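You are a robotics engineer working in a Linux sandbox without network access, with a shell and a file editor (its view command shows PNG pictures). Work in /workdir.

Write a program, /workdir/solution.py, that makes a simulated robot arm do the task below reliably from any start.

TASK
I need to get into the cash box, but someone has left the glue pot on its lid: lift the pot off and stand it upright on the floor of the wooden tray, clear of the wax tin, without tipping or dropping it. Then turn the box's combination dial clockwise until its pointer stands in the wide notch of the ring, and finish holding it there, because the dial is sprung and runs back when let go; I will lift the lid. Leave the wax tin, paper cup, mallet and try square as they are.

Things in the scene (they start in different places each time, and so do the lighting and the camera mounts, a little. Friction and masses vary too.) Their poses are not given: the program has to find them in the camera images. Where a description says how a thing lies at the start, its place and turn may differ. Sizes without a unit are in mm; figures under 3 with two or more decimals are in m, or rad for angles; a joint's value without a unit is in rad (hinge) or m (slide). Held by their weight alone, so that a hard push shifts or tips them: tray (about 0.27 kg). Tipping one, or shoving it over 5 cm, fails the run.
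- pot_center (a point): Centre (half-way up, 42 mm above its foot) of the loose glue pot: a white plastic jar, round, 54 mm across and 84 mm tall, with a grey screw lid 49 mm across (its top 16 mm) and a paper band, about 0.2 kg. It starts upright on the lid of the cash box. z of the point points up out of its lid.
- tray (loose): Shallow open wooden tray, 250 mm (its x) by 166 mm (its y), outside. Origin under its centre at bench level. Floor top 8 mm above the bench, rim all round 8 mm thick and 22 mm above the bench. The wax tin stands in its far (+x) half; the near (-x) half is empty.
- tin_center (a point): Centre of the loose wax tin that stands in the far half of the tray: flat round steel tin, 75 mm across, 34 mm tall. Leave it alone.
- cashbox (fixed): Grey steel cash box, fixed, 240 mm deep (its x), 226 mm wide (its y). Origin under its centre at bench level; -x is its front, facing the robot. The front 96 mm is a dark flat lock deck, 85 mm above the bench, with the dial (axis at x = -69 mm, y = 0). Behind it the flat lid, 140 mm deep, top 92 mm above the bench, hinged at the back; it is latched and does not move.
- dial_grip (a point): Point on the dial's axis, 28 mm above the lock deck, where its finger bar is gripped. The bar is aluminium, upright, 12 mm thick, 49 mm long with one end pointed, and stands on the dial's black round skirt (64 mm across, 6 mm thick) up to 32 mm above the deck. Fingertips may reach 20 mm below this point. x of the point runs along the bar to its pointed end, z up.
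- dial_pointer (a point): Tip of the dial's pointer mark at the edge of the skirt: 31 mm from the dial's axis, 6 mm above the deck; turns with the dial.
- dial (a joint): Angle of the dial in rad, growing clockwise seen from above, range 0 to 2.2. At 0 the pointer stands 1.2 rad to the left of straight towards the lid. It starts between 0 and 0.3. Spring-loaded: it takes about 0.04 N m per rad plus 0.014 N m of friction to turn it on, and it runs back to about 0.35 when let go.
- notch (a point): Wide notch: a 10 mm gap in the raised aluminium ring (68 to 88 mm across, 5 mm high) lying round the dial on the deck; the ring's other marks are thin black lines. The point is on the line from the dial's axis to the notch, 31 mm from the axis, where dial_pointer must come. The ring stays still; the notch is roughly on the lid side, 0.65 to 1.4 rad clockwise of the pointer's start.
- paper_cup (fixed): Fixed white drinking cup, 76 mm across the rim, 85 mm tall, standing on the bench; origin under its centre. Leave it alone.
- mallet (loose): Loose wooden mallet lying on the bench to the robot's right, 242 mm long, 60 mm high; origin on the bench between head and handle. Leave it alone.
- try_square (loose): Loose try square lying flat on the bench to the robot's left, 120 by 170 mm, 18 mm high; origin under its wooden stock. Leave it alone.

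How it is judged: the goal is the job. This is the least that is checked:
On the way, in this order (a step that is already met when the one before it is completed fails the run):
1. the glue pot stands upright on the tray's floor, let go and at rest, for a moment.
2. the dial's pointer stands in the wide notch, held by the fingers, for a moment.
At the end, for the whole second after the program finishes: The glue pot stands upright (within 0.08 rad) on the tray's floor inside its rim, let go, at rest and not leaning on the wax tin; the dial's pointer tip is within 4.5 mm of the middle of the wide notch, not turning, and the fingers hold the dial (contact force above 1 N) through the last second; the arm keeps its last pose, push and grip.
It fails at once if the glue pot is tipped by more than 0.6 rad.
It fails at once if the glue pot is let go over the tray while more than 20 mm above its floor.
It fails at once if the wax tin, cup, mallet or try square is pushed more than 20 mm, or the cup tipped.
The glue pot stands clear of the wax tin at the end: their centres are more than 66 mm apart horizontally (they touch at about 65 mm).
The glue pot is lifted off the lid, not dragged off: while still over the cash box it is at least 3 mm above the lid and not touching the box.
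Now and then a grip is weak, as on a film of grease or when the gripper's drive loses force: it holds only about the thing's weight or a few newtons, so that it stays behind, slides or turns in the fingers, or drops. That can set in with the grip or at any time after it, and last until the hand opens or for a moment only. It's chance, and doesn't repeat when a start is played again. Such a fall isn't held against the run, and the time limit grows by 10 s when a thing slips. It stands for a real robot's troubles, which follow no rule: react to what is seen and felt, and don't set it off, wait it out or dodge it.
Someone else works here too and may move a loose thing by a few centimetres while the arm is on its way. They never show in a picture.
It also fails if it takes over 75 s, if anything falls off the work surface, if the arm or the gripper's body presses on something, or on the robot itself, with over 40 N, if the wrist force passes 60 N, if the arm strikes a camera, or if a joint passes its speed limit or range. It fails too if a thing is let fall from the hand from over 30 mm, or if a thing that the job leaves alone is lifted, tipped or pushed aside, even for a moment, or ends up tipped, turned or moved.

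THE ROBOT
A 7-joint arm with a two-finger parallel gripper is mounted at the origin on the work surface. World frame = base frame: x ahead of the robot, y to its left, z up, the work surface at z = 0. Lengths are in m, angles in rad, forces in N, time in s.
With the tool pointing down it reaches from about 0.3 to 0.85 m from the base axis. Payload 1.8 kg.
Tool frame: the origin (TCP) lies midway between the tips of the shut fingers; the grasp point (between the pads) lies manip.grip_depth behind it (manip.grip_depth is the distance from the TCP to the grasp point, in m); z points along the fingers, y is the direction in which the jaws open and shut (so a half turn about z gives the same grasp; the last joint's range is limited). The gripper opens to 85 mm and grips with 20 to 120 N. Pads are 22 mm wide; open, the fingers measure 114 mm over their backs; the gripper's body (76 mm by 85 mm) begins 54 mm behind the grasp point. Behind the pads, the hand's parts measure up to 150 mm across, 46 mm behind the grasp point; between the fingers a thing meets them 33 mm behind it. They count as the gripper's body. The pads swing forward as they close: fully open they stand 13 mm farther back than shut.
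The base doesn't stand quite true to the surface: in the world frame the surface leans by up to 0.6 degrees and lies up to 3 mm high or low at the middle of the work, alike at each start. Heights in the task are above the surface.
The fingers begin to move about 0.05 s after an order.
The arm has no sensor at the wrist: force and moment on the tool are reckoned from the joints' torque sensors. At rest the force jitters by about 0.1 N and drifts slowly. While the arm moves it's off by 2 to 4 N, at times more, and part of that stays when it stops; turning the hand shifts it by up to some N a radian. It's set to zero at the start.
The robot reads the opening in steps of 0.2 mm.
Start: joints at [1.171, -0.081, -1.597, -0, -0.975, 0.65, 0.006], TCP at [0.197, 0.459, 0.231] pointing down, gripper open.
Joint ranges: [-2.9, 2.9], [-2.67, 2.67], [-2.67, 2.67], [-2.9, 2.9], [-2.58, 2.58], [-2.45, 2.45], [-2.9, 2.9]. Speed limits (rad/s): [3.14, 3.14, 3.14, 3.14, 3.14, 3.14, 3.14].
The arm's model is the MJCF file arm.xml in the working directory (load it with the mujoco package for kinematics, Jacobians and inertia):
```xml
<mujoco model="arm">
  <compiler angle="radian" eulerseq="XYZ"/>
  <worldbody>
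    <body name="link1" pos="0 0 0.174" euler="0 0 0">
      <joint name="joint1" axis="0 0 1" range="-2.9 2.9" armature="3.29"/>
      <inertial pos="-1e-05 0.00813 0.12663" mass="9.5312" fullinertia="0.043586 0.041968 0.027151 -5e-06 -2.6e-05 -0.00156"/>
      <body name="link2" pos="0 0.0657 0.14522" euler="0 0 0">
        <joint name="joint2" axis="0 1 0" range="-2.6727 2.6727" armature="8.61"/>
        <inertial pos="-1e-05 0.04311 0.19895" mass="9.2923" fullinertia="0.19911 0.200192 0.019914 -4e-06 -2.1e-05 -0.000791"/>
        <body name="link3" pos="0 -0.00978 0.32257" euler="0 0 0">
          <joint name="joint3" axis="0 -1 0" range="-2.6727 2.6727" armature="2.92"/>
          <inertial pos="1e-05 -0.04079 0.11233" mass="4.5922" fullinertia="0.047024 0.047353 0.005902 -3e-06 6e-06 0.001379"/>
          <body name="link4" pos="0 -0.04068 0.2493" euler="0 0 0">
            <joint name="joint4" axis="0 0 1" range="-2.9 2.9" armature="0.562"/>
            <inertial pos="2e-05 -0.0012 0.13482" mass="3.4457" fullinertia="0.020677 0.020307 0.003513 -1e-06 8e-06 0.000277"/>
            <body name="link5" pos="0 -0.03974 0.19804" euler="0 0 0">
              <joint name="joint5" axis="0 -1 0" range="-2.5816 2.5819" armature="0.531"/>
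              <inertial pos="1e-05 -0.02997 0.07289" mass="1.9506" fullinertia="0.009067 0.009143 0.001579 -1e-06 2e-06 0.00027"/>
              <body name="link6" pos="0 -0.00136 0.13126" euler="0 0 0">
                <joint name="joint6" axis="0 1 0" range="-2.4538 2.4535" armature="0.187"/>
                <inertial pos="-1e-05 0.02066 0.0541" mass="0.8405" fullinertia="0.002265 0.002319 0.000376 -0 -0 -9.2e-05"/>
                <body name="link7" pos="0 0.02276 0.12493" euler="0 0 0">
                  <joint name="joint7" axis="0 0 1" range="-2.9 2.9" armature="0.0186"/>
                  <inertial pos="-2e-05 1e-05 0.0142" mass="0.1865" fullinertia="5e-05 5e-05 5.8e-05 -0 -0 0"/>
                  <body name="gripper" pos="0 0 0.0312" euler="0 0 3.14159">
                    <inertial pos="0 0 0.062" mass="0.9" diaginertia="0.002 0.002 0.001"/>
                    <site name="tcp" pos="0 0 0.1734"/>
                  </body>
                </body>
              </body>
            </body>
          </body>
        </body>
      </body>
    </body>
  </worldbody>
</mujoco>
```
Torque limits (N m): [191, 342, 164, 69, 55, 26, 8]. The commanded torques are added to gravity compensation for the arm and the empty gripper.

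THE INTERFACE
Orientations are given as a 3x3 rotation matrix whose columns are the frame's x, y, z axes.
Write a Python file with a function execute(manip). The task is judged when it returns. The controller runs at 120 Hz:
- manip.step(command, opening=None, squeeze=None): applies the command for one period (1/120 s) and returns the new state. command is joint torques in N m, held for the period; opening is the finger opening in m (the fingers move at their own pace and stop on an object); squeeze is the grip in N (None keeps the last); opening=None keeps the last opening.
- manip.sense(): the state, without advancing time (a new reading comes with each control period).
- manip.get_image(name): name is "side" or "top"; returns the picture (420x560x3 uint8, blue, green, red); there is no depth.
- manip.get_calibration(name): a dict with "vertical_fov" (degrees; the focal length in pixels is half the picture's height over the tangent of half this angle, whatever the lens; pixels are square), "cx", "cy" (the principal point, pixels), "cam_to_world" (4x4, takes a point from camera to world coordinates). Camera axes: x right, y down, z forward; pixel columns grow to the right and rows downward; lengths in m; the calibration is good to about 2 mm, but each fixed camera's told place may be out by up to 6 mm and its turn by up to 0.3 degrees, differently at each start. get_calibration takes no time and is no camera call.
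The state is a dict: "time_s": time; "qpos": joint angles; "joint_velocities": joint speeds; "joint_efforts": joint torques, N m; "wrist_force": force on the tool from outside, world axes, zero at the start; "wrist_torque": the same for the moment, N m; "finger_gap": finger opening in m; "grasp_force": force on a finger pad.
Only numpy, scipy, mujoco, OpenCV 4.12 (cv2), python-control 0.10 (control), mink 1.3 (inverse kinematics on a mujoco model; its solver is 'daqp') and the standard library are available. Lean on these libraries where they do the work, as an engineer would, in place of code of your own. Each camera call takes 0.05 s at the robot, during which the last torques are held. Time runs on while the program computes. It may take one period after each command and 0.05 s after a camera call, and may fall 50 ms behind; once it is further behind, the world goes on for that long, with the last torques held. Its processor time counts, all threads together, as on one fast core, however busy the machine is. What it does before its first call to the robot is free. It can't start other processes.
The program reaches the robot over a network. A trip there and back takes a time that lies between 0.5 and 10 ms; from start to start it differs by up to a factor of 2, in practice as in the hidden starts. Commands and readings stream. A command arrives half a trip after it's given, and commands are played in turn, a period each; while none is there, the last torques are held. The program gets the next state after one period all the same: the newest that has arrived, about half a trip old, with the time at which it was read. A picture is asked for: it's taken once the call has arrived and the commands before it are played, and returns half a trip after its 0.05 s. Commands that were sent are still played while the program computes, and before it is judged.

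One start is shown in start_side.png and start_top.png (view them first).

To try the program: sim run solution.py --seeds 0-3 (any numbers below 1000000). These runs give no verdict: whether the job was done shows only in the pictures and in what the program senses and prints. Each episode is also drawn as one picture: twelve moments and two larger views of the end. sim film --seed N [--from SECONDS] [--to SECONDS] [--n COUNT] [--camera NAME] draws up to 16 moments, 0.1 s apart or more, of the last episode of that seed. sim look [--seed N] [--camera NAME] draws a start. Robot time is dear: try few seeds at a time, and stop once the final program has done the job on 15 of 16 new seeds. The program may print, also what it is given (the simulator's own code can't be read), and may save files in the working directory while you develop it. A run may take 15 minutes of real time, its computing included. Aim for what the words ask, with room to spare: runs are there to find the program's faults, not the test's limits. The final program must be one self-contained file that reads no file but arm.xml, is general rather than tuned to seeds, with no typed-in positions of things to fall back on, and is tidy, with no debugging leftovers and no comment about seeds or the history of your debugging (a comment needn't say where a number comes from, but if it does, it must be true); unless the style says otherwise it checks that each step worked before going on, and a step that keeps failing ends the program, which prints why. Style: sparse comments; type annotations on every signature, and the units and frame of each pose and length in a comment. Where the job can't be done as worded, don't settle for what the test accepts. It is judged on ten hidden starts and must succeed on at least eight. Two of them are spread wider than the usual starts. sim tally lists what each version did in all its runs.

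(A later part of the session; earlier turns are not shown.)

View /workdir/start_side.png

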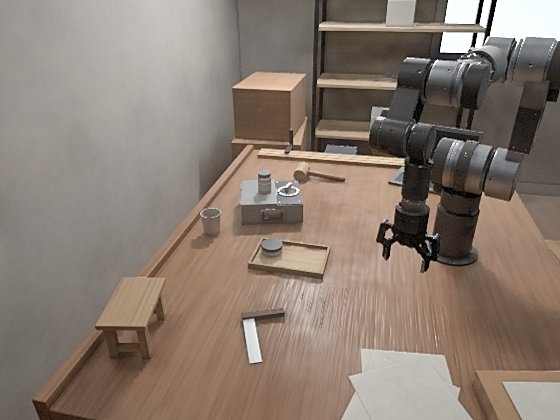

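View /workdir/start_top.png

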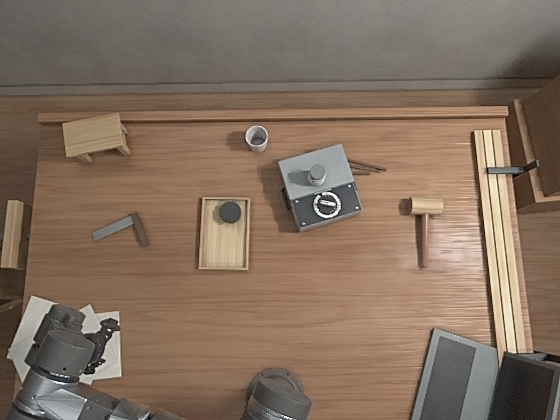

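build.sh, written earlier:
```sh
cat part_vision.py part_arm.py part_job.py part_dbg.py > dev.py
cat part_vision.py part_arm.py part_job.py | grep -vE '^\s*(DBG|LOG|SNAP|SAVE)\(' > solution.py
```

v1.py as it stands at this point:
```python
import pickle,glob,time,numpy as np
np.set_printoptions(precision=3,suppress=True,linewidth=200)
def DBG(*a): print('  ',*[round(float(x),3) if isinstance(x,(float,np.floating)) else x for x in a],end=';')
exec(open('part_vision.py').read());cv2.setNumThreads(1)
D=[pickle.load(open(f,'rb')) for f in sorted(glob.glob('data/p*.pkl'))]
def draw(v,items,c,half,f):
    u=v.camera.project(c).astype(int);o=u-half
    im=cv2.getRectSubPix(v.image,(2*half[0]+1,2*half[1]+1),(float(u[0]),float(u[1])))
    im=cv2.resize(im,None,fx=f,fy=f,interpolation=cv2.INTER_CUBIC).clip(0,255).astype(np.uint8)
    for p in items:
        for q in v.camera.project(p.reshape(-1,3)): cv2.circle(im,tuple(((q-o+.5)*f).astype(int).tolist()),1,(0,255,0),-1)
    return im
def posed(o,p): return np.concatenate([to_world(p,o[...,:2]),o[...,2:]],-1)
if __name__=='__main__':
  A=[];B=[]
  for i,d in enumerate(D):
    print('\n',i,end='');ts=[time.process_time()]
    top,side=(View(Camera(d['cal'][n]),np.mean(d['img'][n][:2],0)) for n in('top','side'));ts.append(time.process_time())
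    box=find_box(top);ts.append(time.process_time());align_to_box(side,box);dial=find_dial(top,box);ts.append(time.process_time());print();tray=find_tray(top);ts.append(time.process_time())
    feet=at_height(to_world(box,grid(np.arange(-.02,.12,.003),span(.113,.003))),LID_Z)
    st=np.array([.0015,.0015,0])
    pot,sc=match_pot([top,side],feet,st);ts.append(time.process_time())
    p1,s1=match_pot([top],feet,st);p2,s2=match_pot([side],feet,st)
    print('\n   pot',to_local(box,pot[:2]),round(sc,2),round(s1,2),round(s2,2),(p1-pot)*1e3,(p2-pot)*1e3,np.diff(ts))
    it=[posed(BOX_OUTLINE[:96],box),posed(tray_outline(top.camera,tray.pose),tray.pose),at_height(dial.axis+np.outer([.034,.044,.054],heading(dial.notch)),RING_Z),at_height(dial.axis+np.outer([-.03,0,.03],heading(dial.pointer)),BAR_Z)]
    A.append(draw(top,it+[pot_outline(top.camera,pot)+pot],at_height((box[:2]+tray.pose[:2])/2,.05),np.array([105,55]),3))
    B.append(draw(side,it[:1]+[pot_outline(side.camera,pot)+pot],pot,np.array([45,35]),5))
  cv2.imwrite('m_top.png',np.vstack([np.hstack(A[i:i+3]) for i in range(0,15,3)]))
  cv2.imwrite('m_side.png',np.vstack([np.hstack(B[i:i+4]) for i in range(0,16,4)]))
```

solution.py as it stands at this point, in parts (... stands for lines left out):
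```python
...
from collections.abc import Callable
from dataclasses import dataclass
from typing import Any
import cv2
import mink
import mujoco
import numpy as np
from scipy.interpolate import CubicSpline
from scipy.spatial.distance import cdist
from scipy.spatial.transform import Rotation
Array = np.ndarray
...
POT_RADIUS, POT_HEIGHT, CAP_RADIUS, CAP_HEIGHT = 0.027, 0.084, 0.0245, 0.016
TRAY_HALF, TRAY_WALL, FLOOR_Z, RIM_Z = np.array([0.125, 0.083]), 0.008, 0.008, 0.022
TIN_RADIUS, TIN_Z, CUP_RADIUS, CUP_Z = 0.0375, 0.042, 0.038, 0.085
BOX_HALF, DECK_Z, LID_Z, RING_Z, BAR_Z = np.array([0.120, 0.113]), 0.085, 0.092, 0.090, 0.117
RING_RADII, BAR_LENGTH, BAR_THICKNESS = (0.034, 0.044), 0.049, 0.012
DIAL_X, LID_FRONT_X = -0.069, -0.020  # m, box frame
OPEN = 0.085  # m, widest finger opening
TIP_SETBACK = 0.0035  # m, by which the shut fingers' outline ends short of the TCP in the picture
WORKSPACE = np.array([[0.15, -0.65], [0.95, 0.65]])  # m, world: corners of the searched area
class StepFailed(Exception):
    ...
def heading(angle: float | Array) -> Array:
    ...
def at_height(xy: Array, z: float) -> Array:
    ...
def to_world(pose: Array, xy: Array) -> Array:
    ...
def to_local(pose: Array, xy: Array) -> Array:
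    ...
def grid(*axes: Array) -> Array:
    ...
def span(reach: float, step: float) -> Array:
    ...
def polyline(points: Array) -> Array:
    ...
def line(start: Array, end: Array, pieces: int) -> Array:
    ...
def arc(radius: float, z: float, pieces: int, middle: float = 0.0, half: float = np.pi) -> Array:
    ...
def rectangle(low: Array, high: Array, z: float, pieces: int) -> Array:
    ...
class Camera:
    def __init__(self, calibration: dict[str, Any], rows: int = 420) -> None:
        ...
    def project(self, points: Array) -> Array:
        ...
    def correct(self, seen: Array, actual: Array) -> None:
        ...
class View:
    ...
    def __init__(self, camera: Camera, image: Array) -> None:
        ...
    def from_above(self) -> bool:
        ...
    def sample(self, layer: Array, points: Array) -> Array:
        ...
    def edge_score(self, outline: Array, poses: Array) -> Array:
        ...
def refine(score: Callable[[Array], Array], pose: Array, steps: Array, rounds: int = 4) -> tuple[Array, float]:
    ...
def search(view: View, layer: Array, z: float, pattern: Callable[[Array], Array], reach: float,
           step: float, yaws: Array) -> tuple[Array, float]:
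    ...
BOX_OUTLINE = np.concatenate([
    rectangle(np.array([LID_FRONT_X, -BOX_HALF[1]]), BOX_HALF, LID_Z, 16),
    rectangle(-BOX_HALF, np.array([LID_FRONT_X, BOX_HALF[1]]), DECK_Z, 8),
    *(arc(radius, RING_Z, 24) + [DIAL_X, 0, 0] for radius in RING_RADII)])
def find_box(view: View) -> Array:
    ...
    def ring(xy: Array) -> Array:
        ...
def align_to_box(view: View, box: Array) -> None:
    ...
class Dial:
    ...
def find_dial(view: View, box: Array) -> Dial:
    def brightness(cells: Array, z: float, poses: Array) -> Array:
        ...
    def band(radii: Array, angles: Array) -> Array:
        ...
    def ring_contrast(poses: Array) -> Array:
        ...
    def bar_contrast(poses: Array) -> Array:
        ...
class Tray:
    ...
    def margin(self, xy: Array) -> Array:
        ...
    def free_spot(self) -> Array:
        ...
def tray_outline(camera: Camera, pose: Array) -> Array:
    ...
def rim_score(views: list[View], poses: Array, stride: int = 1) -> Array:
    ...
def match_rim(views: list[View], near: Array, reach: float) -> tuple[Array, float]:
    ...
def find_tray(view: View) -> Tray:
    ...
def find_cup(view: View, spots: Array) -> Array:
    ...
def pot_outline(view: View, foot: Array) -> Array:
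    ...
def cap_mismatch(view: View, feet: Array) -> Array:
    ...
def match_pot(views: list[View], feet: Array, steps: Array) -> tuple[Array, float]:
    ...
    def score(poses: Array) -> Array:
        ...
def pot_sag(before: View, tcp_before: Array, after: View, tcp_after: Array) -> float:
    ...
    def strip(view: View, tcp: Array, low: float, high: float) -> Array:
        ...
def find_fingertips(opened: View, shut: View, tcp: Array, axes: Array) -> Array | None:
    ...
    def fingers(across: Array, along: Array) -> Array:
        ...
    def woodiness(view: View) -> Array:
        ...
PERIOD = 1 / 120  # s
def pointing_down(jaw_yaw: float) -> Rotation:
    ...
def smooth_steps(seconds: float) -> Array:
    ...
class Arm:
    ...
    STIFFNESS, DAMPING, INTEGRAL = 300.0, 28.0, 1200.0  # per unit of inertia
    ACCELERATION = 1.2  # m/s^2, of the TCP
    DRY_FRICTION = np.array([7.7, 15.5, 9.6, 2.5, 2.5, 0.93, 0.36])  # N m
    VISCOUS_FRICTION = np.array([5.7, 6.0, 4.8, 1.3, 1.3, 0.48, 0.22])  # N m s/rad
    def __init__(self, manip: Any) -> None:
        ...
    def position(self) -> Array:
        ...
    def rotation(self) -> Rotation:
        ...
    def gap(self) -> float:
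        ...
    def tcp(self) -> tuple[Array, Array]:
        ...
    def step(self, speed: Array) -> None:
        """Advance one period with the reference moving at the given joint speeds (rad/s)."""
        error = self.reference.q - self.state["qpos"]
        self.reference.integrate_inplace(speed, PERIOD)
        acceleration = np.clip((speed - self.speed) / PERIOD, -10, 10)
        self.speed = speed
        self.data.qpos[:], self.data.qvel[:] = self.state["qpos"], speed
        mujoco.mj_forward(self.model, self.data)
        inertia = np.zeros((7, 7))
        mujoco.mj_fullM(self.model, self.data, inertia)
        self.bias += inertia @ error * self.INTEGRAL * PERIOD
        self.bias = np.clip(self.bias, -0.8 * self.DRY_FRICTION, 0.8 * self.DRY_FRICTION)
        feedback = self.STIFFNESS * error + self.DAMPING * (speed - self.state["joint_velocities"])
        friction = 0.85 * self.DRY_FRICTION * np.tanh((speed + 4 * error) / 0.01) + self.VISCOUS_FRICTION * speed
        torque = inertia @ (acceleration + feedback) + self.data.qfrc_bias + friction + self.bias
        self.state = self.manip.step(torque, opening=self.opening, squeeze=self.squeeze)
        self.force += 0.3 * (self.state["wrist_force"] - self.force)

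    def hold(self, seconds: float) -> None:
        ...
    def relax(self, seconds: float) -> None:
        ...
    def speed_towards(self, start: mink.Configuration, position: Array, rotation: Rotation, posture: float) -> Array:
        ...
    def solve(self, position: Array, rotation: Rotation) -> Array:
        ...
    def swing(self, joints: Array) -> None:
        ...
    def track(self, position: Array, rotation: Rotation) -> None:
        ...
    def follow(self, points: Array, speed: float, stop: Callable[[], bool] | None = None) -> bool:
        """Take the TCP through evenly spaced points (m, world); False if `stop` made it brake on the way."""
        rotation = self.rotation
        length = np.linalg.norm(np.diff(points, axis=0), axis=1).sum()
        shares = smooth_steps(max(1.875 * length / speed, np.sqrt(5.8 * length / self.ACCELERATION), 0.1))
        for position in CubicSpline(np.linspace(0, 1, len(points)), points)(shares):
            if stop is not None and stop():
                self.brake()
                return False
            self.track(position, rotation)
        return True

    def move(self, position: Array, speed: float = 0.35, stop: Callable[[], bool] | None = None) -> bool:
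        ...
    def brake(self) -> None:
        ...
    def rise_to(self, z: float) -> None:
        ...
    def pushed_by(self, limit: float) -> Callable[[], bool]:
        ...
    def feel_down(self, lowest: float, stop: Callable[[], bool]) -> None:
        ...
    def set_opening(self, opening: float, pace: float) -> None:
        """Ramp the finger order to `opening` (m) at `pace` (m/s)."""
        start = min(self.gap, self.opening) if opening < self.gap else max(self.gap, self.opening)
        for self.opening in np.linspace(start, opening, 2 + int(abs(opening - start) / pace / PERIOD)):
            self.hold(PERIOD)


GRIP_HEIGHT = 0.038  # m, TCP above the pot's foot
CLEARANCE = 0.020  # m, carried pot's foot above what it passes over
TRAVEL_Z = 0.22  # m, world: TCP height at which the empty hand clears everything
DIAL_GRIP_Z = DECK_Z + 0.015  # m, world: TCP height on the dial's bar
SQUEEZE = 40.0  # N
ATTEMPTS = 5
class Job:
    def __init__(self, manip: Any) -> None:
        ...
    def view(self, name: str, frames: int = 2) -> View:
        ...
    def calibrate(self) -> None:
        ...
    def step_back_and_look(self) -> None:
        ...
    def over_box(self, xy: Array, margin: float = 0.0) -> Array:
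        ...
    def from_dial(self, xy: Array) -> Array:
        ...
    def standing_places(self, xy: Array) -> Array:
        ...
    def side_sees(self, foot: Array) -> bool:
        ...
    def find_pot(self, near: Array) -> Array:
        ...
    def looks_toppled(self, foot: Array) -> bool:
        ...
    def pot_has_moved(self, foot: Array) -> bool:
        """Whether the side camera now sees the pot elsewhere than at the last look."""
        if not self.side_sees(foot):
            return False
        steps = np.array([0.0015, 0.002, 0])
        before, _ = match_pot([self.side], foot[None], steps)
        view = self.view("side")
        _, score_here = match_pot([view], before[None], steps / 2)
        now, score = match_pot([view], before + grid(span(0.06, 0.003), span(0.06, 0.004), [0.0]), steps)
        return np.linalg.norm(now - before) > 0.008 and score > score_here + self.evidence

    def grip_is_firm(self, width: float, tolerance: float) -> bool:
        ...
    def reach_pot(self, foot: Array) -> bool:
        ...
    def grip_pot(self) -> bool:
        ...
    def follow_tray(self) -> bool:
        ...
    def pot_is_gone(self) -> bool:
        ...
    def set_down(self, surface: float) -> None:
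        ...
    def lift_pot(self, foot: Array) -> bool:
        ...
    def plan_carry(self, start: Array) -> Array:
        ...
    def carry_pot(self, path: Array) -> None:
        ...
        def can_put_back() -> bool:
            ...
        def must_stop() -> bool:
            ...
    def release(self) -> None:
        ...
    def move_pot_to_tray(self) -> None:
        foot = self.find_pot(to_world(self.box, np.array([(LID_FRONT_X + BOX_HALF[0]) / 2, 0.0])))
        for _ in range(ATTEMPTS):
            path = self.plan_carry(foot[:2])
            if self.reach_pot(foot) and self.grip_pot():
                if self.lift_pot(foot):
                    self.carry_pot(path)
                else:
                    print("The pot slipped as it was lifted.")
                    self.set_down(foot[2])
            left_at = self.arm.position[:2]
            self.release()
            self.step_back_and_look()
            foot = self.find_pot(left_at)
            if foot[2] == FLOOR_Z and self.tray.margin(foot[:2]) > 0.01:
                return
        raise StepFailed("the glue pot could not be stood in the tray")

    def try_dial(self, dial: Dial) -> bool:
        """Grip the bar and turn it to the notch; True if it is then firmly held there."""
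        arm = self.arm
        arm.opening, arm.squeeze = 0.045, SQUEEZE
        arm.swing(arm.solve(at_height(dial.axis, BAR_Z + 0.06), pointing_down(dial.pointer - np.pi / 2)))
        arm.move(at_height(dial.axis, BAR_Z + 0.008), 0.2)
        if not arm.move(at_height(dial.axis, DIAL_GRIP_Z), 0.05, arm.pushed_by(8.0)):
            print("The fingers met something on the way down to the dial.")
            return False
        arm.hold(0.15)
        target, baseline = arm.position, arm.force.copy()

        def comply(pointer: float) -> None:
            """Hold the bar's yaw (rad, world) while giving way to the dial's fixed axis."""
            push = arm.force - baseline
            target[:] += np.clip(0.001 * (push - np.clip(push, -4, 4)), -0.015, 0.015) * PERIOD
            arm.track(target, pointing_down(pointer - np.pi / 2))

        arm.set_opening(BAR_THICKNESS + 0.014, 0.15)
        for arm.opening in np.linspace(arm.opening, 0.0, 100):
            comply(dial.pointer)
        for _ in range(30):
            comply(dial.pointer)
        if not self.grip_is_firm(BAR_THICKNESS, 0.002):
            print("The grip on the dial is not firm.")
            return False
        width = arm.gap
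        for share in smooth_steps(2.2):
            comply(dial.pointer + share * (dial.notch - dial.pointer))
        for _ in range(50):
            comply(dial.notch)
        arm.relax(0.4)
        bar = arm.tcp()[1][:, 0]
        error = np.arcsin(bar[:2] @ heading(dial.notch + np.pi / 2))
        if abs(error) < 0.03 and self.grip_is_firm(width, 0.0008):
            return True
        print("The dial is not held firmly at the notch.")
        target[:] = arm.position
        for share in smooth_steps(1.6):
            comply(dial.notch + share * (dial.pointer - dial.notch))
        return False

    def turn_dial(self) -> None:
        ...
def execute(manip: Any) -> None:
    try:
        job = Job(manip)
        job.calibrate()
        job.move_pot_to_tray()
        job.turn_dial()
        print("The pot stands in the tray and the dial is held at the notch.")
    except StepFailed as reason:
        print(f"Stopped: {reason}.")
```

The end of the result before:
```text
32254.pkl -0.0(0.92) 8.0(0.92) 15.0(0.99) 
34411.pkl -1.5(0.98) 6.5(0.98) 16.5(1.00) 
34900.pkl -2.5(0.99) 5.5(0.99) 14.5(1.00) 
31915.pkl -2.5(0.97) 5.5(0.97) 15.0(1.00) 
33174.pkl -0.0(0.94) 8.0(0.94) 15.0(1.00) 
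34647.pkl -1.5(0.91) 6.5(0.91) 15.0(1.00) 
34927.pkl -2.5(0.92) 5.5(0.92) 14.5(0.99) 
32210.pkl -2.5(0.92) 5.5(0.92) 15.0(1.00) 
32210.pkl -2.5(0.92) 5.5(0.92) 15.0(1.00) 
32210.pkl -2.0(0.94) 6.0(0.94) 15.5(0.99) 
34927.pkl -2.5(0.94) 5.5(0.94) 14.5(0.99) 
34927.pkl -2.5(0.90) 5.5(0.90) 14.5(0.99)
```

```bash
cd /workdir; python - <<'E'
def rep(s,a,b):
    assert a in s,a
    return s.replace(a,b)
s=open('part_arm.py').read()
s=rep(s,"-0.8 * self.DRY_FRICTION, 0.8 * self.DRY_FRICTION","-0.5 * self.DRY_FRICTION, 0.5 * self.DRY_FRICTION")
open('part_arm.py','w').write(s)
s=open('part_job.py').read()
s=rep(s,'''            return False
        if self.side_sees(foot) and pot_sag''','''            return False
        arm.hold(0.1)
        if self.side_sees(foot) and pot_sag''')
s=rep(s,'''            if foot[2] == FLOOR_Z and self.tray.margin(foot[:2]) > 0.01:
''','''            margin = self.tray.margin(foot[:2])
            if foot[2] == FLOOR_Z and margin > 0.01:
                print(f"The pot stands in the tray, {1000 * margin:.0f} mm clear of rim and tin.")
''')
s=rep(s,'''self.grip_is_firm(width, 0.0008):
''','''self.grip_is_firm(width, 0.0008):
            print(f"The dial is held at the notch with {arm.state['grasp_force']:.0f} N.")
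''')
s=rep(s,'''        print("The pot stands in the tray and the dial is held at the notch.")
''','')
open('part_job.py','w').write(s)
E
sh build.sh; cat solution.py; python -m pyflakes solution.py; awk 'length>120' solution.py
```

```text
"""Move the glue pot from the cash box into the tray, then turn the dial to the notch and hold it.

Lengths are in m and angles in rad. Poses are in the world (base) frame unless noted;
a planar pose is (x, y, yaw), with yaw counter-clockwise seen from above.
"""
from collections.abc import Callable
from dataclasses import dataclass
from typing import Any

import cv2
import mink
import mujoco
import numpy as np
from scipy.interpolate import CubicSpline
from scipy.spatial.distance import cdist
from scipy.spatial.transform import Rotation

Array = np.ndarray

# Sizes in m; heights (_Z) are above the bench.
POT_RADIUS, POT_HEIGHT, CAP_RADIUS, CAP_HEIGHT = 0.027, 0.084, 0.0245, 0.016
TRAY_HALF, TRAY_WALL, FLOOR_Z, RIM_Z = np.array([0.125, 0.083]), 0.008, 0.008, 0.022
TIN_RADIUS, TIN_Z, CUP_RADIUS, CUP_Z = 0.0375, 0.042, 0.038, 0.085
BOX_HALF, DECK_Z, LID_Z, RING_Z, BAR_Z = np.array([0.120, 0.113]), 0.085, 0.092, 0.090, 0.117
RING_RADII, BAR_LENGTH, BAR_THICKNESS = (0.034, 0.044), 0.049, 0.012
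DIAL_X, LID_FRONT_X = -0.069, -0.020  # m, box frame
OPEN = 0.085  # m, widest finger opening
TIP_SETBACK = 0.0035  # m, by which the shut fingers' outline ends short of the TCP in the picture
WORKSPACE = np.array([[0.15, -0.65], [0.95, 0.65]])  # m, world: corners of the searched area


class StepFailed(Exception):
    """A step could not be done; the message says why."""


def heading(angle: float | Array) -> Array:
    return np.stack([np.cos(angle), np.sin(angle)], axis=-1)


def at_height(xy: Array, z: float) -> Array:
    return np.concatenate([xy, np.full((*np.shape(xy)[:-1], 1), z)], axis=-1)


def to_world(pose: Array, xy: Array) -> Array:
    """Points (m) from the frame of a planar pose to the world."""
    return pose[:2] + xy @ heading(pose[2] + np.array([0, np.pi / 2]))


def to_local(pose: Array, xy: Array) -> Array:
    """Points (m) from the world to the frame of a planar pose."""
    return (xy - pose[:2]) @ heading(pose[2] + np.array([0, np.pi / 2])).T


def grid(*axes: Array) -> Array:
    return np.stack(np.meshgrid(*axes, indexing="ij"), axis=-1).reshape(-1, len(axes))


def span(reach: float, step: float) -> Array:
    count = round(reach / step)
    return np.arange(-count, count + 1) * step


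# An outline is an (n, 2, 3) array: the two ends of n short edge pieces, in m in the thing's frame.
def polyline(points: Array) -> Array:
    return np.stack([points[:-1], points[1:]], axis=1)


def line(start: Array, end: Array, pieces: int) -> Array:
    return polyline(np.linspace(start, end, pieces + 1))


def arc(radius: float, z: float, pieces: int, middle: float = 0.0, half: float = np.pi) -> Array:
    return polyline(at_height(radius * heading(middle + np.linspace(-half, half, pieces + 1)), z))


def rectangle(low: Array, high: Array, z: float, pieces: int) -> Array:
    corners = at_height(np.array([low, [high[0], low[1]], high, [low[0], high[1]], low]), z)
    return np.concatenate([line(a, b, pieces) for a, b in polyline(corners)])


class Camera:
    def __init__(self, calibration: dict[str, Any], rows: int = 420) -> None:
        focal = rows / 2 / np.tan(np.radians(calibration["vertical_fov"]) / 2)
        intrinsics = np.array([[focal, 0, calibration["cx"]], [0, focal, calibration["cy"]], [0, 0, 1]])
        to_world_frame = np.asarray(calibration["cam_to_world"])
        self.position = to_world_frame[:3, 3]  # m, world
        self.matrix = intrinsics @ np.linalg.inv(to_world_frame)[:3]

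    def project(self, points: Array) -> Array:
        """World points (m) to pixels (column, row)."""
        image = points @ self.matrix[:, :3].T + self.matrix[:, 3]
        return image[..., :2] / image[..., 2:]

    def correct(self, seen: Array, actual: Array) -> None:
        """Shift the calibration so that what seemed to be at `seen` is at `actual` (m, world)."""
        self.matrix[:2] += np.outer(self.project(seen) - self.project(actual), self.matrix[2])


class View:
    """One picture with the camera that took it."""

    def __init__(self, camera: Camera, image: Array) -> None:
        self.camera = camera
        self.image = image.astype(np.float32)
        self.grey = cv2.cvtColor(self.image, cv2.COLOR_BGR2GRAY)
        smooth = cv2.GaussianBlur(cv2.log(self.image + 20), (5, 5), 0.6)
        self.slopes = [cv2.Scharr(smooth, cv2.CV_32F, *order, scale=1 / 32) for order in ((1, 0), (0, 1))]

    @property
    def from_above(self) -> bool:
        return abs(self.camera.matrix[2, 2]) > 0.7

    def sample(self, layer: Array, points: Array) -> Array:
        """Values of an image layer at an (m, n, 3) array of world points (m)."""
        return cv2.remap(layer, self.camera.project(points).astype(np.float32), None, cv2.INTER_LINEAR)

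    def edge_score(self, outline: Array, poses: Array) -> Array:
        """How well the picture's edges follow the outline at each (x, y, z, yaw); 0 is chance, 1 ideal."""
        cos, sin = heading(poses[:, 3]).T
        matrix = self.camera.matrix
        turned_x = np.outer(cos, matrix[:, 0]) + np.outer(sin, matrix[:, 1])
        turned_y = np.outer(cos, matrix[:, 1]) - np.outer(sin, matrix[:, 0])
        origin = poses[:, :3] @ matrix[:, :3].T + matrix[:, 3]
        posed = np.stack([turned_x, turned_y, np.broadcast_to(matrix[:, 2], origin.shape), origin], axis=-1)
        posed = posed.transpose(1, 0, 2).astype(np.float32)
        start, end = (posed @ at_height(outline[:, k], 1.0).T.astype(np.float32) for k in (0, 1))
        start, end = start[:2] / start[2], end[:2] / end[2]
        along = (end - start) / (cv2.magnitude(*(end - start)) + 1e-6)
        du, dv = (cv2.remap(slope, *(start + end) / 2, cv2.INTER_LINEAR) for slope in self.slopes)
        uu, vv, uv = (np.einsum("ijk,ijk->ij", a, b) for a, b in ((du, du), (dv, dv), (du, dv)))
        across = uu * along[1] ** 2 + vv * along[0] ** 2 - 2 * uv * along[0] * along[1]
        energy = uu + vv + 1e-6
        strength = np.sqrt(energy)
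        return np.mean((2 * across / energy - 1) * strength / (strength + 0.1), axis=1)


def refine(score: Callable[[Array], Array], pose: Array, steps: Array, rounds: int = 4) -> tuple[Array, float]:
    """Climb from a pose to the best score on ever finer grids; a zero step keeps that coordinate."""
    offsets = grid(*[np.arange(-2, 3) * step if step else np.zeros(1) for step in steps])
    for level in range(rounds):
        poses = pose + offsets / 2 ** level
        scores = score(poses)
        pose = poses[np.argmax(scores)]
    return pose, float(scores.max())


def search(view: View, layer: Array, z: float, pattern: Callable[[Array], Array], reach: float,
           step: float, yaws: Array) -> tuple[Array, float]:
    """Planar pose at which a pattern, given in its own frame, best matches the plane at height z."""
    xs, ys = (np.arange(low, high, step) for low, high in WORKSPACE.T)
    plane = view.sample(layer, at_height(grid(xs, ys), z).reshape(len(xs), len(ys), 3))
    offsets = span(reach, step)
    cells, size = grid(offsets, offsets), len(offsets)
    best = (np.zeros(3), -1.0)
    for yaw in yaws:
        template = pattern(to_local(np.array([0, 0, yaw]), cells)).reshape(size, size).astype(np.float32)
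        _, score, _, (j, i) = cv2.minMaxLoc(cv2.matchTemplate(plane, template, cv2.TM_CCOEFF_NORMED))
        if score > best[1]:
            best = (np.array([xs[i + size // 2], ys[j + size // 2], yaw]), score)
    return best


BOX_OUTLINE = np.concatenate([
    rectangle(np.array([LID_FRONT_X, -BOX_HALF[1]]), BOX_HALF, LID_Z, 16),
    rectangle(-BOX_HALF, np.array([LID_FRONT_X, BOX_HALF[1]]), DECK_Z, 8),
    *(arc(radius, RING_Z, 24) + [DIAL_X, 0, 0] for radius in RING_RADII)])


def find_box(view: View) -> Array:
    """Planar pose of the cash box, found by its ring and then by its edges."""
    def ring(xy: Array) -> Array:
        radius = np.hypot(*xy.T)
        return (radius > RING_RADII[0]) & (radius < RING_RADII[1])

    axis, match = search(view, view.grey, RING_Z, ring, 0.05, 0.002, np.zeros(1))
    yaws = span(1.5, 0.015)
    poses = np.column_stack([at_height(axis[:2] - DIAL_X * heading(yaws), 0.0), yaws])
    pose = poses[np.argmax(view.edge_score(BOX_OUTLINE, poses))]
    pose, score = refine(lambda p: view.edge_score(BOX_OUTLINE, p), pose, np.array([0.001, 0.001, 0, 0.01]))
    if match < 0.4 or score < 0.2:
        raise StepFailed("the cash box is not to be seen")
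    return pose[[0, 1, 3]]


def align_to_box(view: View, box: Array) -> None:
    """Correct a camera's calibration so that it sees the box at the given planar pose."""
    actual = np.insert(box, 2, 0.0)
    poses = actual + grid(span(0.03, 0.002), [0.0], span(0.03, 0.002), [0.0])
    pose = poses[np.argmax(view.edge_score(BOX_OUTLINE, poses))]
    pose, score = refine(lambda p: view.edge_score(BOX_OUTLINE, p), pose, np.array([0.001, 0, 0.001, 0]))
    view.camera.correct(pose[:3] + [0, 0, LID_Z], actual[:3] + [0, 0, LID_Z])


@dataclass
class Dial:
    axis: Array  # m, world xy
    pointer: float  # rad, world yaw
    notch: float  # rad, world yaw


def find_dial(view: View, box: Array) -> Dial:
    def brightness(cells: Array, z: float, poses: Array) -> Array:
        turned = (cells[:, 0] + 1j * cells[:, 1]) * np.exp(1j * poses[:, 2:])
        xy = np.stack([turned.real, turned.imag], axis=-1) + poses[:, None, :2]
        return view.sample(view.grey, at_height(xy, z)).mean(axis=1)

    def band(radii: Array, angles: Array) -> Array:
        radius, angle = grid(radii, angles).T
        return radius[:, None] * heading(angle)

    def ring_contrast(poses: Array) -> Array:
        angles = np.linspace(0, 2 * np.pi, 72, endpoint=False)
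        return (brightness(band(middle + span(0.003, 0.0015), angles), RING_Z, poses)
                - brightness(band(middle + np.array([-0.0075, 0.0075]), angles), RING_Z, poses))

    def bar_contrast(poses: Array) -> Array:
        along = span(0.018, 0.002)
        return (brightness(grid(along, span(0.004, 0.001)), BAR_Z, poses)
                - brightness(grid(along, np.array([-0.010, -0.008, 0.008, 0.010])), BAR_Z, poses))

    middle = np.mean(RING_RADII)
    guess = np.append(to_world(box, np.array([DIAL_X, 0.0])), 0.0)
    axis = refine(ring_contrast, guess, np.array([0.001, 0.001, 0]))[0][:2]

    poses = at_height(np.tile(axis, (181, 1)), 0.0)
    poses[:, 2] = box[2] + span(0.9, 0.01)
    gap = brightness(band(middle + span(0.003, 0.001), span(0.11, 0.01)), RING_Z, poses)
    notch, depth = poses[np.argmin(gap), 2], 1 - gap.min() / np.median(gap)

    poses[:, 2] = box[2] + 0.5 + span(0.9, 0.01)
    bar, contrast = refine(bar_contrast, poses[np.argmax(bar_contrast(poses))], np.array([0.0005, 0.0005, 0.02]))
    if depth < 0.25 or contrast < 0.2 * np.median(gap):
        raise StepFailed("the dial's notch or bar is not to be seen")
    return Dial(axis, bar[2], notch)


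@dataclass
class Tray:
    pose: Array  # planar pose
    tin: Array  # m, xy in the tray's frame

    def margin(self, xy: Array) -> Array:
        """Room (m) between a pot at world xy and the nearer of rim and tin."""
        local = to_local(self.pose, xy)
        to_rim = np.min(TRAY_HALF - TRAY_WALL - np.abs(local), axis=-1)
        return np.minimum(to_rim, np.linalg.norm(local - self.tin, axis=-1) - TIN_RADIUS) - POT_RADIUS

    def free_spot(self) -> Array:
        """World xy (m) on the centre line with the most room around it."""
        spots = to_world(self.pose, grid(span(TRAY_HALF[0], 0.001), [0.0]))
        return spots[np.argmax(self.margin(spots))]


def tray_outline(camera: Camera, pose: Array) -> Array:
    """Both top edges of the rim, and the foot of whichever face of each wall the camera sees."""
    inner, outer = TRAY_HALF - TRAY_WALL, TRAY_HALF
    eye = to_local(pose, camera.position[:2])
    pieces = [rectangle(-half, half, RIM_Z, 13) for half in (inner, outer)]
    for normal in np.array([[1, 0], [0, 1], [-1, 0], [0, -1]]):
        half, z = (outer, 0.0) if normal @ eye > np.abs(normal) @ outer else (inner, FLOOR_Z)
        pieces.append(line(at_height((normal - normal[::-1]) * half, z), at_height((normal + normal[::-1]) * half, z), 7))
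    return np.concatenate(pieces)


def rim_score(views: list[View], poses: Array, stride: int = 1) -> Array:
    """How well the tray's rim fits at each (x, y, z, yaw), using every `stride`-th piece of it."""
    middle = poses.mean(axis=0)[[0, 1, 3]]
    return np.mean([view.edge_score(tray_outline(view.camera, middle)[::stride], poses) for view in views], axis=0)


def match_rim(views: list[View], near: Array, reach: float) -> tuple[Array, float]:
    """Planar pose and score of the tray within `reach` (m) of a planar pose."""
    shifts = span(reach, 0.004)
    poses = np.insert(near, 2, 0.0) + grid(shifts, shifts, [0.0], span(0.2, 0.04))
    starts = poses[np.argsort(rim_score(views, poses, 3))[-6:]]
    fits = [refine(lambda p: rim_score(views, p), start, np.array([0.0015, 0.0015, 0, 0.015]), 2) for start in starts]
    pose, score = max(fits, key=lambda fit: fit[1])
    return pose[[0, 1, 3]], score


def find_tray(view: View) -> Tray:
    """The tray, found by its wood being yellower than the bench and then by its edges."""
    blue, green, red = cv2.split(cv2.GaussianBlur(view.image, (5, 5), 1.0))
    hue = (green - blue) / (np.abs(red - blue) + 8) * np.clip((red - blue) / (0.2 * red + 1), 0, 1)
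    yellow = np.maximum(hue, np.median(hue))
    pose, _ = search(view, yellow, RIM_Z, lambda xy: np.all(np.abs(xy) < TRAY_HALF, axis=1),
                         0.15, 0.008, span(1.2, 0.12))
    pose, score = match_rim([view], pose, 0.028)
    room = TRAY_HALF - TRAY_WALL - TIN_RADIUS + 0.004
    spots = to_world(pose, grid(np.arange(0, room[0], 0.002), span(room[1], 0.002)))
    scores = view.edge_score(arc(TIN_RADIUS, TIN_Z, 32), np.pad(spots, ((0, 0), (0, 2))))
    if min(score, scores.max()) < 0.2:
        raise StepFailed("the tray and its tin are not to be seen")
    return Tray(pose, to_local(pose, spots[np.argmax(scores)]))


def find_cup(view: View, spots: Array) -> Array:
    """Those of the world points xy (m) over which the cup's rim, or a ring much like it, is seen."""
    rim = np.concatenate([arc(CUP_RADIUS - 0.001, CUP_Z, 16), arc(CUP_RADIUS - 0.005, CUP_Z, 8)])
    return spots[view.edge_score(rim, np.pad(spots, ((0, 0), (0, 2)))) > 0.48]


def pot_outline(view: View, foot: Array) -> Array:
    """The edges in view of an upright pot near `foot` (m, world), relative to its foot."""
    dx, dy, _ = view.camera.position - foot
    facing, shoulder = np.arctan2(dy, dx), POT_HEIGHT - CAP_HEIGHT
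    flanks = POT_RADIUS * heading(facing + np.array([-1, 1]) * np.pi / 2)
    steep = view.from_above
    return np.concatenate([
        arc(CAP_RADIUS, POT_HEIGHT, 20),
        arc(CAP_RADIUS, shoulder, 4 if steep else 10, facing, 1.3),
        arc(POT_RADIUS, 0.0, 10, facing, 1.4),
        *(line(at_height(xy, 0.003), at_height(xy, shoulder - 0.005), 3 if steep else 8) for xy in flanks)])


def cap_mismatch(view: View, feet: Array) -> Array:
< truncated lines 317-553 >
...elf.box = find_box(self.top)  # planar pose
        self.tray = find_tray(self.top)
        self.evidence = 0.03  # gain in edge score needed to believe that the pot was moved

    def view(self, name: str, frames: int = 2) -> View:
        image = np.mean([self.manip.get_image(name) for _ in range(frames)], axis=0, dtype=np.float32)
        self.arm.hold(2 * PERIOD)
        return View(self.cameras[name], image)

    def calibrate(self) -> None:
        """Tie the top camera to the robot by showing it the fingers, and the side camera to it by the box."""
        arm = self.arm
        bearing = np.arctan2(self.box[1], self.box[0])
        for azimuth in bearing - np.sign(bearing) * np.array([0.0, 0.3, -0.3]):
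            tilt = Rotation.from_rotvec(at_height(1.15 * heading(azimuth - np.pi / 2), 0.0))
            arm.opening = OPEN
            arm.swing(arm.solve(at_height(0.72 * heading(azimuth), 0.33), tilt * pointing_down(azimuth - np.pi / 2)))
            arm.hold(0.2)
            opened = self.view("top")
            arm.opening = 0.0
            arm.hold(0.75)
            shut = self.view("top")
            arm.opening = OPEN
            seen = find_fingertips(opened, shut, *arm.tcp())
            if seen is not None:
                self.cameras["top"].correct(seen, arm.tcp()[0])
                self.box, self.tray = find_box(self.top), find_tray(self.top)
                align_to_box(self.side, self.box)
                return
        raise StepFailed("the top camera cannot make out the fingers")

    def step_back_and_look(self) -> None:
        self.arm.rise_to(TRAVEL_Z)
        self.arm.swing(self.arm.home)
        self.top, self.side = self.view("top"), self.view("side")
        self.tray = find_tray(self.top)

    def over_box(self, xy: Array, margin: float = 0.0) -> Array:
        return np.all(np.abs(to_local(self.box, xy)) < BOX_HALF + margin, axis=-1)

    def from_dial(self, xy: Array) -> Array:
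        """Distance (m) of world points from the dial's axis."""
        return np.linalg.norm(to_local(self.box, xy) - [DIAL_X, 0.0], axis=-1)

    def standing_places(self, xy: Array) -> Array:
        """Those of the world points xy (m) at which a pot can stand, with the height of its foot."""
        on_box = self.over_box(xy)
        on_lid = on_box & (to_local(self.box, xy)[:, 0] > LID_FRONT_X)
        in_tray = to_local(self.tray.pose, xy)
        z = np.select([on_lid, on_box, np.all(np.abs(in_tray) < TRAY_HALF, axis=-1)], [LID_Z, DECK_Z, FLOOR_Z])
        blocked = ((self.from_dial(xy) < 0.045) | (self.over_box(xy, 0.02) & ~on_box)
                   | (np.linalg.norm(in_tray - self.tray.tin, axis=-1) < TIN_RADIUS + 0.018))
        return np.column_stack([xy, z])[~blocked]

    def side_sees(self, foot: Array) -> bool:
        """Whether the box leaves the side camera a view of a pot at `foot` (m, world)."""
        ray = np.linspace(foot + [0, 0, 0.02], self.cameras["side"].position, 200)
        return not np.any(self.over_box(ray[:, :2]) & (ray[:, 2] < LID_Z))

    def find_pot(self, near: Array) -> Array:
        """Foot (m, world) of the upright pot within about 0.1 m of a world xy."""
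        feet = self.standing_places(near + grid(span(0.105, 0.003), span(0.105, 0.003)))
        steps = np.array([0.0015, 0.0015, 0])
        found = []
        for z in np.unique(feet[:, 2]):
            level = feet[feet[:, 2] == z]
            foot, score = match_pot([self.top, self.side], level, steps)
            if z < DECK_Z:  # away from the box, the side camera is less sure of distance and may be blocked
                seen, score_above = match_pot([self.top], level, steps)
                if not self.side_sees(seen) or np.linalg.norm(seen - foot) < 0.02:
                    foot, score = seen, score_above
            found.append((score - 0.5 * np.linalg.norm(foot[:2] - near), foot))
        score, foot = max(found, key=lambda entry: entry[0])
        if score < 0.2 or self.looks_toppled(foot):
            raise StepFailed("the glue pot is not to be seen standing upright")
        return foot

    def looks_toppled(self, foot: Array) -> bool:
        """Whether there is white jar where the grey cap should be, and no upright outline from the side."""
        cap = foot + at_height(grid(span(0.01, 0.005), span(0.01, 0.005)), POT_HEIGHT)
        lid = at_height(to_world(self.box, grid(np.arange(0, 0.11, 0.01), span(0.1, 0.01))), LID_Z)
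        cap_grey, lid_grey = (np.median(self.top.sample(self.top.grey, points[None])) for points in (cap, lid))
        _, profile = match_pot([self.side], foot + grid(span(0.006, 0.002), [0.0], span(0.006, 0.002)),
                               np.array([0.001, 0, 0.001]))
        return cap_grey > 1.25 * lid_grey and profile < 0.28

    def pot_has_moved(self, foot: Array) -> bool:
        """Whether the side camera now sees the pot elsewhere than at the last look."""
        if not self.side_sees(foot):
            return False
        steps = np.array([0.0015, 0.002, 0])
        before, _ = match_pot([self.side], foot[None], steps)
        view = self.view("side")
        _, score_here = match_pot([view], before[None], steps / 2)
        now, score = match_pot([view], before + grid(span(0.06, 0.003), span(0.06, 0.004), [0.0]), steps)
        return np.linalg.norm(now - before) > 0.008 and score > score_here + self.evidence

    def grip_is_firm(self, width: float, tolerance: float) -> bool:
        """Whether the fingers press as ordered on a thing of the given width (m)."""
        return abs(self.arm.gap - width) < tolerance and self.arm.state["grasp_force"] > 0.5 * SQUEEZE

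    def reach_pot(self, foot: Array) -> bool:
        """Bring the open fingers down around the pot; False if it is no longer at `foot` (m, world)."""
        arm = self.arm
        # Jaws square to the side camera keep the pot in its sight; off the lid they must fit beside the box.
        sight = foot - self.cameras["side"].position
        jaws = np.arctan2(sight[1], sight[0]) + np.pi / 2 if foot[2] >= LID_Z else self.box[2]
        midway = foot[:2] + self.tray.pose[:2]
        if np.arctan2(midway[1], midway[0]) < jaws:  # the same grasp, with more room in the last joint
            jaws -= np.pi
        arm.opening, arm.squeeze = OPEN, SQUEEZE
        arm.swing(arm.solve(at_height(foot[:2], TRAVEL_Z), pointing_down(jaws)))
        for height in (POT_HEIGHT + 0.005, GRIP_HEIGHT):
            if not arm.move(foot + [0, 0, height], 0.12, arm.pushed_by(10.0)) or self.pot_has_moved(foot):
                print("The pot is no longer where it was seen.")
                self.evidence += 0.04
                return False
        return True

    def grip_pot(self) -> bool:
        arm = self.arm
        for _ in range(3):
            arm.set_opening(2 * POT_RADIUS + 0.012, 0.15)
            arm.hold(0.1)
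            arm.set_opening(2 * POT_RADIUS - 0.006, 0.05)
            arm.opening = 0.0
            arm.hold(0.2)
            if self.grip_is_firm(2 * POT_RADIUS, 0.003):
                return True
            print("The grip on the pot is not firm.")
            if abs(arm.gap - 2 * POT_RADIUS) >= 0.003:  # not merely weak: the pot is not between the pads
                break
            self.release()
        return False

    def follow_tray(self) -> bool:
        """Whether the tray, part of which the arm hides, has plainly been moved; if so, update its pose."""
        views = [self.view("top", 1), self.view("side", 1)]
        _, score_here = refine(lambda p: rim_score(views, p), np.insert(self.tray.pose, 2, 0.0),
                               np.array([0.001, 0.001, 0, 0.01]), rounds=2)
        pose, score = match_rim(views, self.tray.pose, 0.056)
        moved = score > 1.1 * score_here and np.linalg.norm(pose[:2] - self.tray.pose[:2]) > 0.015
        if moved:
            self.tray.pose = pose
        return moved

    def pot_is_gone(self) -> bool:
        return self.arm.gap < 2 * CAP_RADIUS - 0.006

    def set_down(self, surface: float) -> None:
        """Lower the held pot by feel onto a surface at about the given height (m, world)."""
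        arm = self.arm
        level = surface + GRIP_HEIGHT
        by_cap = arm.gap < POT_RADIUS + CAP_RADIUS - 0.001
        sag = 0.05 if by_cap else 0.032  # m, the most that the pot can have slid down in the fingers
        pushed = arm.pushed_by(8.0)
        above = at_height(arm.position[:2], min(level + sag, arm.position[2]))
        arm.move(above, 0.2, lambda: pushed() or self.pot_is_gone())
        if not pushed():
            arm.feel_down(level - 0.008, self.pot_is_gone)

    def lift_pot(self, foot: Array) -> bool:
        """Lift the gripped pot clear; False if it did not come along firmly."""
        arm = self.arm
        width, before, tcp_before = arm.gap, self.view("side", 1), arm.tcp()[0]
        if not arm.move(arm.position + [0, 0, CLEARANCE], 0.1, lambda: not self.grip_is_firm(width, 0.002)):
            return False
        arm.hold(0.1)
        if self.side_sees(foot) and pot_sag(before, tcp_before, self.view("side", 1), arm.tcp()[0]) > 0.004:
            return False
        return self.grip_is_firm(width, 0.002)

    def plan_carry(self, start: Array) -> Array:
        """TCP points (m, world) from a world xy to the tray, keeping the pot low wherever box and cup allow."""
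        path = np.linspace(start, self.tray.free_spot(), 40)
        around = grid(*(np.arange(low - 0.1, high + 0.1, 0.003) for low, high in zip(path.min(0), path.max(0))))
        cup = find_cup(self.top, around)
        near_cup = np.any(cdist(path, cup) < CUP_RADIUS + POT_RADIUS + 0.02, axis=1)
        obstructed = path[self.over_box(path, POT_RADIUS + 0.01) | near_cup]
        passes_dial = self.from_dial(path).min() < BAR_LENGTH / 2 + POT_RADIUS + 0.012
        high, low = (BAR_Z if passes_dial else LID_Z) + CLEARANCE, TIN_Z + 0.012
        ramp = cdist(path, obstructed).min(axis=1, initial=0.12) / 0.12
        return np.column_stack([path, GRIP_HEIGHT + low + (high - low) * (1 + np.cos(np.pi * ramp)) / 2])

    def carry_pot(self, path: Array) -> None:
        """Take the lifted pot along TCP points (m, world) and lower it, or put it back if the grip fails early."""
        arm = self.arm
        width = arm.gap

        def can_put_back() -> bool:
            here = arm.position[:2]
            return self.over_box(here, -0.04) and to_local(self.box, here)[0] > LID_FRONT_X + 0.035

        def must_stop() -> bool:
            if self.grip_is_firm(width, 0.002):
                return False
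            arm.squeeze = 2 * SQUEEZE
            return self.pot_is_gone() or can_put_back()

        arm.rise_to(path[0, 2])
        if not arm.follow(path, 0.3, must_stop):
            print("The grip on the pot gave way on the way to the tray.")
            if not self.pot_is_gone():
                self.set_down(LID_Z)
            return
        if self.follow_tray():
            print("The tray has been moved.")
            arm.move(at_height(self.tray.free_spot(), path[-1, 2]))
        self.set_down(FLOOR_Z)

    def release(self) -> None:
        if not self.pot_is_gone():
            self.arm.set_opening(min(self.arm.gap + 0.008, OPEN), 0.04)
        self.arm.set_opening(OPEN, 0.15)
        self.arm.hold(0.15)

    def move_pot_to_tray(self) -> None:
        foot = self.find_pot(to_world(self.box, np.array([(LID_FRONT_X + BOX_HALF[0]) / 2, 0.0])))
        for _ in range(ATTEMPTS):
            path = self.plan_carry(foot[:2])
            if self.reach_pot(foot) and self.grip_pot():
                if self.lift_pot(foot):
                    self.carry_pot(path)
                else:
                    print("The pot slipped as it was lifted.")
                    self.set_down(foot[2])
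            left_at = self.arm.position[:2]
            self.release()
            self.step_back_and_look()
            foot = self.find_pot(left_at)
            margin = self.tray.margin(foot[:2])
            if foot[2] == FLOOR_Z and margin > 0.01:
                print(f"The pot stands in the tray, {1000 * margin:.0f} mm clear of rim and tin.")
                return
        raise StepFailed("the glue pot could not be stood in the tray")

    def try_dial(self, dial: Dial) -> bool:
        """Grip the bar and turn it to the notch; True if it is then firmly held there."""
        arm = self.arm
        arm.opening, arm.squeeze = 0.045, SQUEEZE
        arm.swing(arm.solve(at_height(dial.axis, BAR_Z + 0.06), pointing_down(dial.pointer - np.pi / 2)))
        arm.move(at_height(dial.axis, BAR_Z + 0.008), 0.2)
        if not arm.move(at_height(dial.axis, DIAL_GRIP_Z), 0.05, arm.pushed_by(8.0)):
            print("The fingers met something on the way down to the dial.")
            return False
        arm.hold(0.15)
        target, baseline = arm.position, arm.force.copy()

        def comply(pointer: float) -> None:
            """Hold the bar's yaw (rad, world) while giving way to the dial's fixed axis."""
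            push = arm.force - baseline
            target[:] += np.clip(0.001 * (push - np.clip(push, -4, 4)), -0.015, 0.015) * PERIOD
            arm.track(target, pointing_down(pointer - np.pi / 2))

        arm.set_opening(BAR_THICKNESS + 0.014, 0.15)
        for arm.opening in np.linspace(arm.opening, 0.0, 100):
            comply(dial.pointer)
        for _ in range(30):
            comply(dial.pointer)
        if not self.grip_is_firm(BAR_THICKNESS, 0.002):
            print("The grip on the dial is not firm.")
            return False
        width = arm.gap
        for share in smooth_steps(2.2):
            comply(dial.pointer + share * (dial.notch - dial.pointer))
        for _ in range(50):
            comply(dial.notch)
        arm.relax(0.4)
        bar = arm.tcp()[1][:, 0]
        error = np.arcsin(bar[:2] @ heading(dial.notch + np.pi / 2))
        if abs(error) < 0.03 and self.grip_is_firm(width, 0.0008):
            print(f"The dial is held at the notch with {arm.state['grasp_force']:.0f} N.")
            return True
        print("The dial is not held firmly at the notch.")
        target[:] = arm.position
        for share in smooth_steps(1.6):
            comply(dial.notch + share * (dial.pointer - dial.notch))
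        return False

    def turn_dial(self) -> None:
        for _ in range(ATTEMPTS):
            if self.try_dial(find_dial(self.top, self.box)):
                return
            self.arm.set_opening(0.06, 0.15)
            self.arm.hold(0.15)
            self.step_back_and_look()
        raise StepFailed("the dial could not be held at the notch")


def execute(manip: Any) -> None:
    try:
        job = Job(manip)
        job.calibrate()
        job.move_pot_to_tray()
        job.turn_dial()
    except StepFailed as reason:
        print(f"Stopped: {reason}.")
        pieces.append(line(at_height((normal - normal[::-1]) * half, z), at_height((normal + normal[::-1]) * half, z), 7))
```

```bash
cd /workdir; python - <<'E'
def rep(s,a,b):
    assert a in s,a
    return s.replace(a,b)
s=open('part_vision.py').read()
s=rep(s,'''        pieces.append(line(at_height((normal - normal[::-1]) * half, z), at_height((normal + normal[::-1]) * half, z), 7))
''','''        ends = np.array([normal - normal[::-1], normal + normal[::-1]]) * half
        pieces.append(line(*at_height(ends, z), 7))
''')
s=rep(s,'''    pose, _ = search(view, yellow, RIM_Z, lambda xy: np.all(np.abs(xy) < TRAY_HALF, axis=1),
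                         0.15, 0.008, span(1.2, 0.12))''','''    pose, _ = search(view, yellow, RIM_Z, lambda xy: np.all(np.abs(xy) < TRAY_HALF, axis=1),
                     reach=0.15, step=0.008, yaws=span(1.2, 0.12))''')
s=rep(s,"ring, 0.05, 0.002, np.zeros(1))","ring, reach=0.05, step=0.002, yaws=np.zeros(1))")
s=rep(s,'''"""Planar pose at which a pattern, given in its own frame, best matches the plane at height z."""''','''"""Planar pose and score of the best match of a pattern (m, own frame) on the plane at height z (m)."""''')
s=rep(s,'''    view.camera.correct(pose[:3]''','''    if score < 0.2:
        raise StepFailed("the two cameras do not agree on the cash box")
    view.camera.correct(pose[:3]''')
s=rep(s,'''def find_dial(view: View, box: Array) -> Dial:
    def brightness(cells: Array, z: float, poses: Array) -> Array:
''','''def find_dial(view: View, box: Array) -> Dial:
    """The dial's axis, bar and notch, given the box's planar pose."""
    def brightness(cells: Array, z: float, poses: Array) -> Array:
        """Mean grey of the points `cells` (m, own frame) at height z (m), for each planar pose."""
''')
s=rep(s,'''    poses = at_height(np.tile(axis, (181, 1)), 0.0)
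    poses[:, 2] = box[2] + span(0.9, 0.01)
''','''    poses = grid(axis[:1], axis[1:], box[2] + span(0.9, 0.01))
''')
s=rep(s,"    poses[:, 2] = box[2] + 0.5 + span(0.9, 0.01)\n","    poses[:, 2] += 0.5  # the pointed end lies on the lid's side, or to the left of it\n")
s=rep(s,"follow the outline at each (x, y, z, yaw); 0 is chance, 1 ideal.","follow the outline at each world (x, y, z, yaw); 0 is chance.")
s=rep(s,"fits at each (x, y, z, yaw)","fits at each world (x, y, z, yaw)")
open('part_vision.py','w').write(s)
s=open('part_arm.py').read()
s=rep(s,'''        for self.opening in np.linspace(start, opening, 2 + int(abs(opening - start) / pace / PERIOD)):
''','''        for order in np.linspace(start, opening, 2 + int(abs(opening - start) / pace / PERIOD)):
            self.opening = order
''')
open('part_arm.py','w').write(s)
s=open('part_job.py').read()
s=rep(s,"cup = find_cup(self.top, around)","cup = find_cup(self.top, around[cdist(around, path).min(axis=1) < 0.09])")
s=rep(s,'''        for arm.opening in np.linspace(arm.opening, 0.0, 100):
''','''        for order in np.linspace(arm.opening, 0.0, 100):
            arm.opening = order
''')
s=rep(s,'''margin: float = 0.0) -> Array:
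''','''margin: float = 0.0) -> Array:
        """Whether world points xy (m) lie within `margin` (m) of the box's footprint."""
''')
s=rep(s,'''"""Whether there is white jar where the grey cap should be, and no upright outline from the side."""''','''"""Whether a pot at `foot` (m, world) shows white for its grey cap and no upright outline from the side."""''')
s=rep(s,'''sees the pot elsewhere than at the last look."""''','''sees the pot elsewhere than at `foot` (m, world)."""''')
s=rep(s,'''"""Lift the gripped pot clear; False''','''"""Lift the gripped pot from `foot` (m, world); False''')
s=rep(s,"        target, baseline = arm.position, arm.force.copy()\n","        target, baseline = arm.position, arm.force.copy()  # m and N, world\n")
open('part_job.py','w').write(s)
E
sh build.sh; awk 'length>120' solution.py; python v1.py 2>&1 | grep -o "notch.*turn [0-9.]*" | head -4; sim run solution.py --seeds 100-107
```

```text
notch 0.2 ptr 1.157 turn 0.958
seed 100: ran (24.47 s, 0.35 s of it while the program computed)
  peaks (forces smoothed over 0.04 s; joint_speed as a share of its limit): {'wrist_N': 18.96, 'joint_speed': 0.64}
  printed:
    The pot stands in the tray, 45 mm clear of rim and tin.
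    The dial is held at the notch with 40 N.
seed 101: ran (25.56 s, 0.38 s of it while the program computed)
  peaks (forces smoothed over 0.04 s; joint_speed as a share of its limit): {'wrist_N': 22.64, 'joint_speed': 0.59}
  printed:
    The pot stands in the tray, 39 mm clear of rim and tin.
    The dial is held at the notch with 39 N.
seed 102: ran (26.68 s, 0.35 s of it while the program computed)
  peaks (forces smoothed over 0.04 s; joint_speed as a share of its limit): {'wrist_N': 20.99, 'joint_speed': 0.63}
  printed:
    The pot stands in the tray, 43 mm clear of rim and tin.
    The dial is held at the notch with 40 N.
seed 103: ran (24.23 s, 0.37 s of it while the program computed)
  peaks (forces smoothed over 0.04 s; joint_speed as a share of its limit): {'wrist_N': 18.77, 'joint_speed': 0.63}
  printed:
    The pot stands in the tray, 37 mm clear of rim and tin.
    The dial is held at the notch with 40 N.
seed 104: ran (40.71 s, 0.53 s of it while the program computed)
  peaks (forces smoothed over 0.04 s; joint_speed as a share of its limit): {'wrist_N': 20.94, 'joint_speed': 0.64}
  printed:
    The pot is no longer where it was seen.
    The pot is no longer where it was seen.
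    The pot stands in the tray, 38 mm clear of rim and tin.
    The dial is held at the notch with 39 N.
seed 105: ran (35.28 s, 0.43 s of it while the program computed)
  peaks (forces smoothed over 0.04 s; joint_speed as a share of its limit): {'wrist_N': 20.13, 'joint_speed': 0.63}
  printed:
    The pot slipped as it was lifted.
    The pot stands in the tray, 46 mm clear of rim and tin.
    The dial is held at the notch with 39 N.
seed 106: ran (24.7 s, 0.38 s of it while the program computed)
  peaks (forces smoothed over 0.04 s; joint_speed as a share of its limit): {'wrist_N': 24.59, 'joint_speed': 0.41}
  printed:
    The pot stands in the tray, 44 mm clear of rim and tin.
    The dial is held at the notch with 40 N.
seed 107: ran (26.0 s, 0.38 s of it while the program computed)
  peaks (forces smoothed over 0.04 s; joint_speed as a share of its limit): {'wrist_N': 21.51, 'joint_speed': 0.63}
  printed:
    The pot stands in the tray, 44 mm clear of rim and tin.
    The dial is held at the notch with 40 N.
seed 100 drawn, picture: /workdir/pics/film_44_100.png
seed 101 drawn, picture: /workdir/pics/film_44_101.png
seed 102 drawn, picture: /workdir/pics/film_44_102.png
seed 103 drawn, picture: /workdir/pics/film_44_103.png
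seed 104 drawn, picture: /workdir/pics/film_44_104.png
seed 105 drawn, picture: /workdir/pics/film_44_105.png
seed 106 drawn, picture: /workdir/pics/film_44_106.png
seed 107 drawn, picture: /workdir/pics/film_44_107.png
8 run
```

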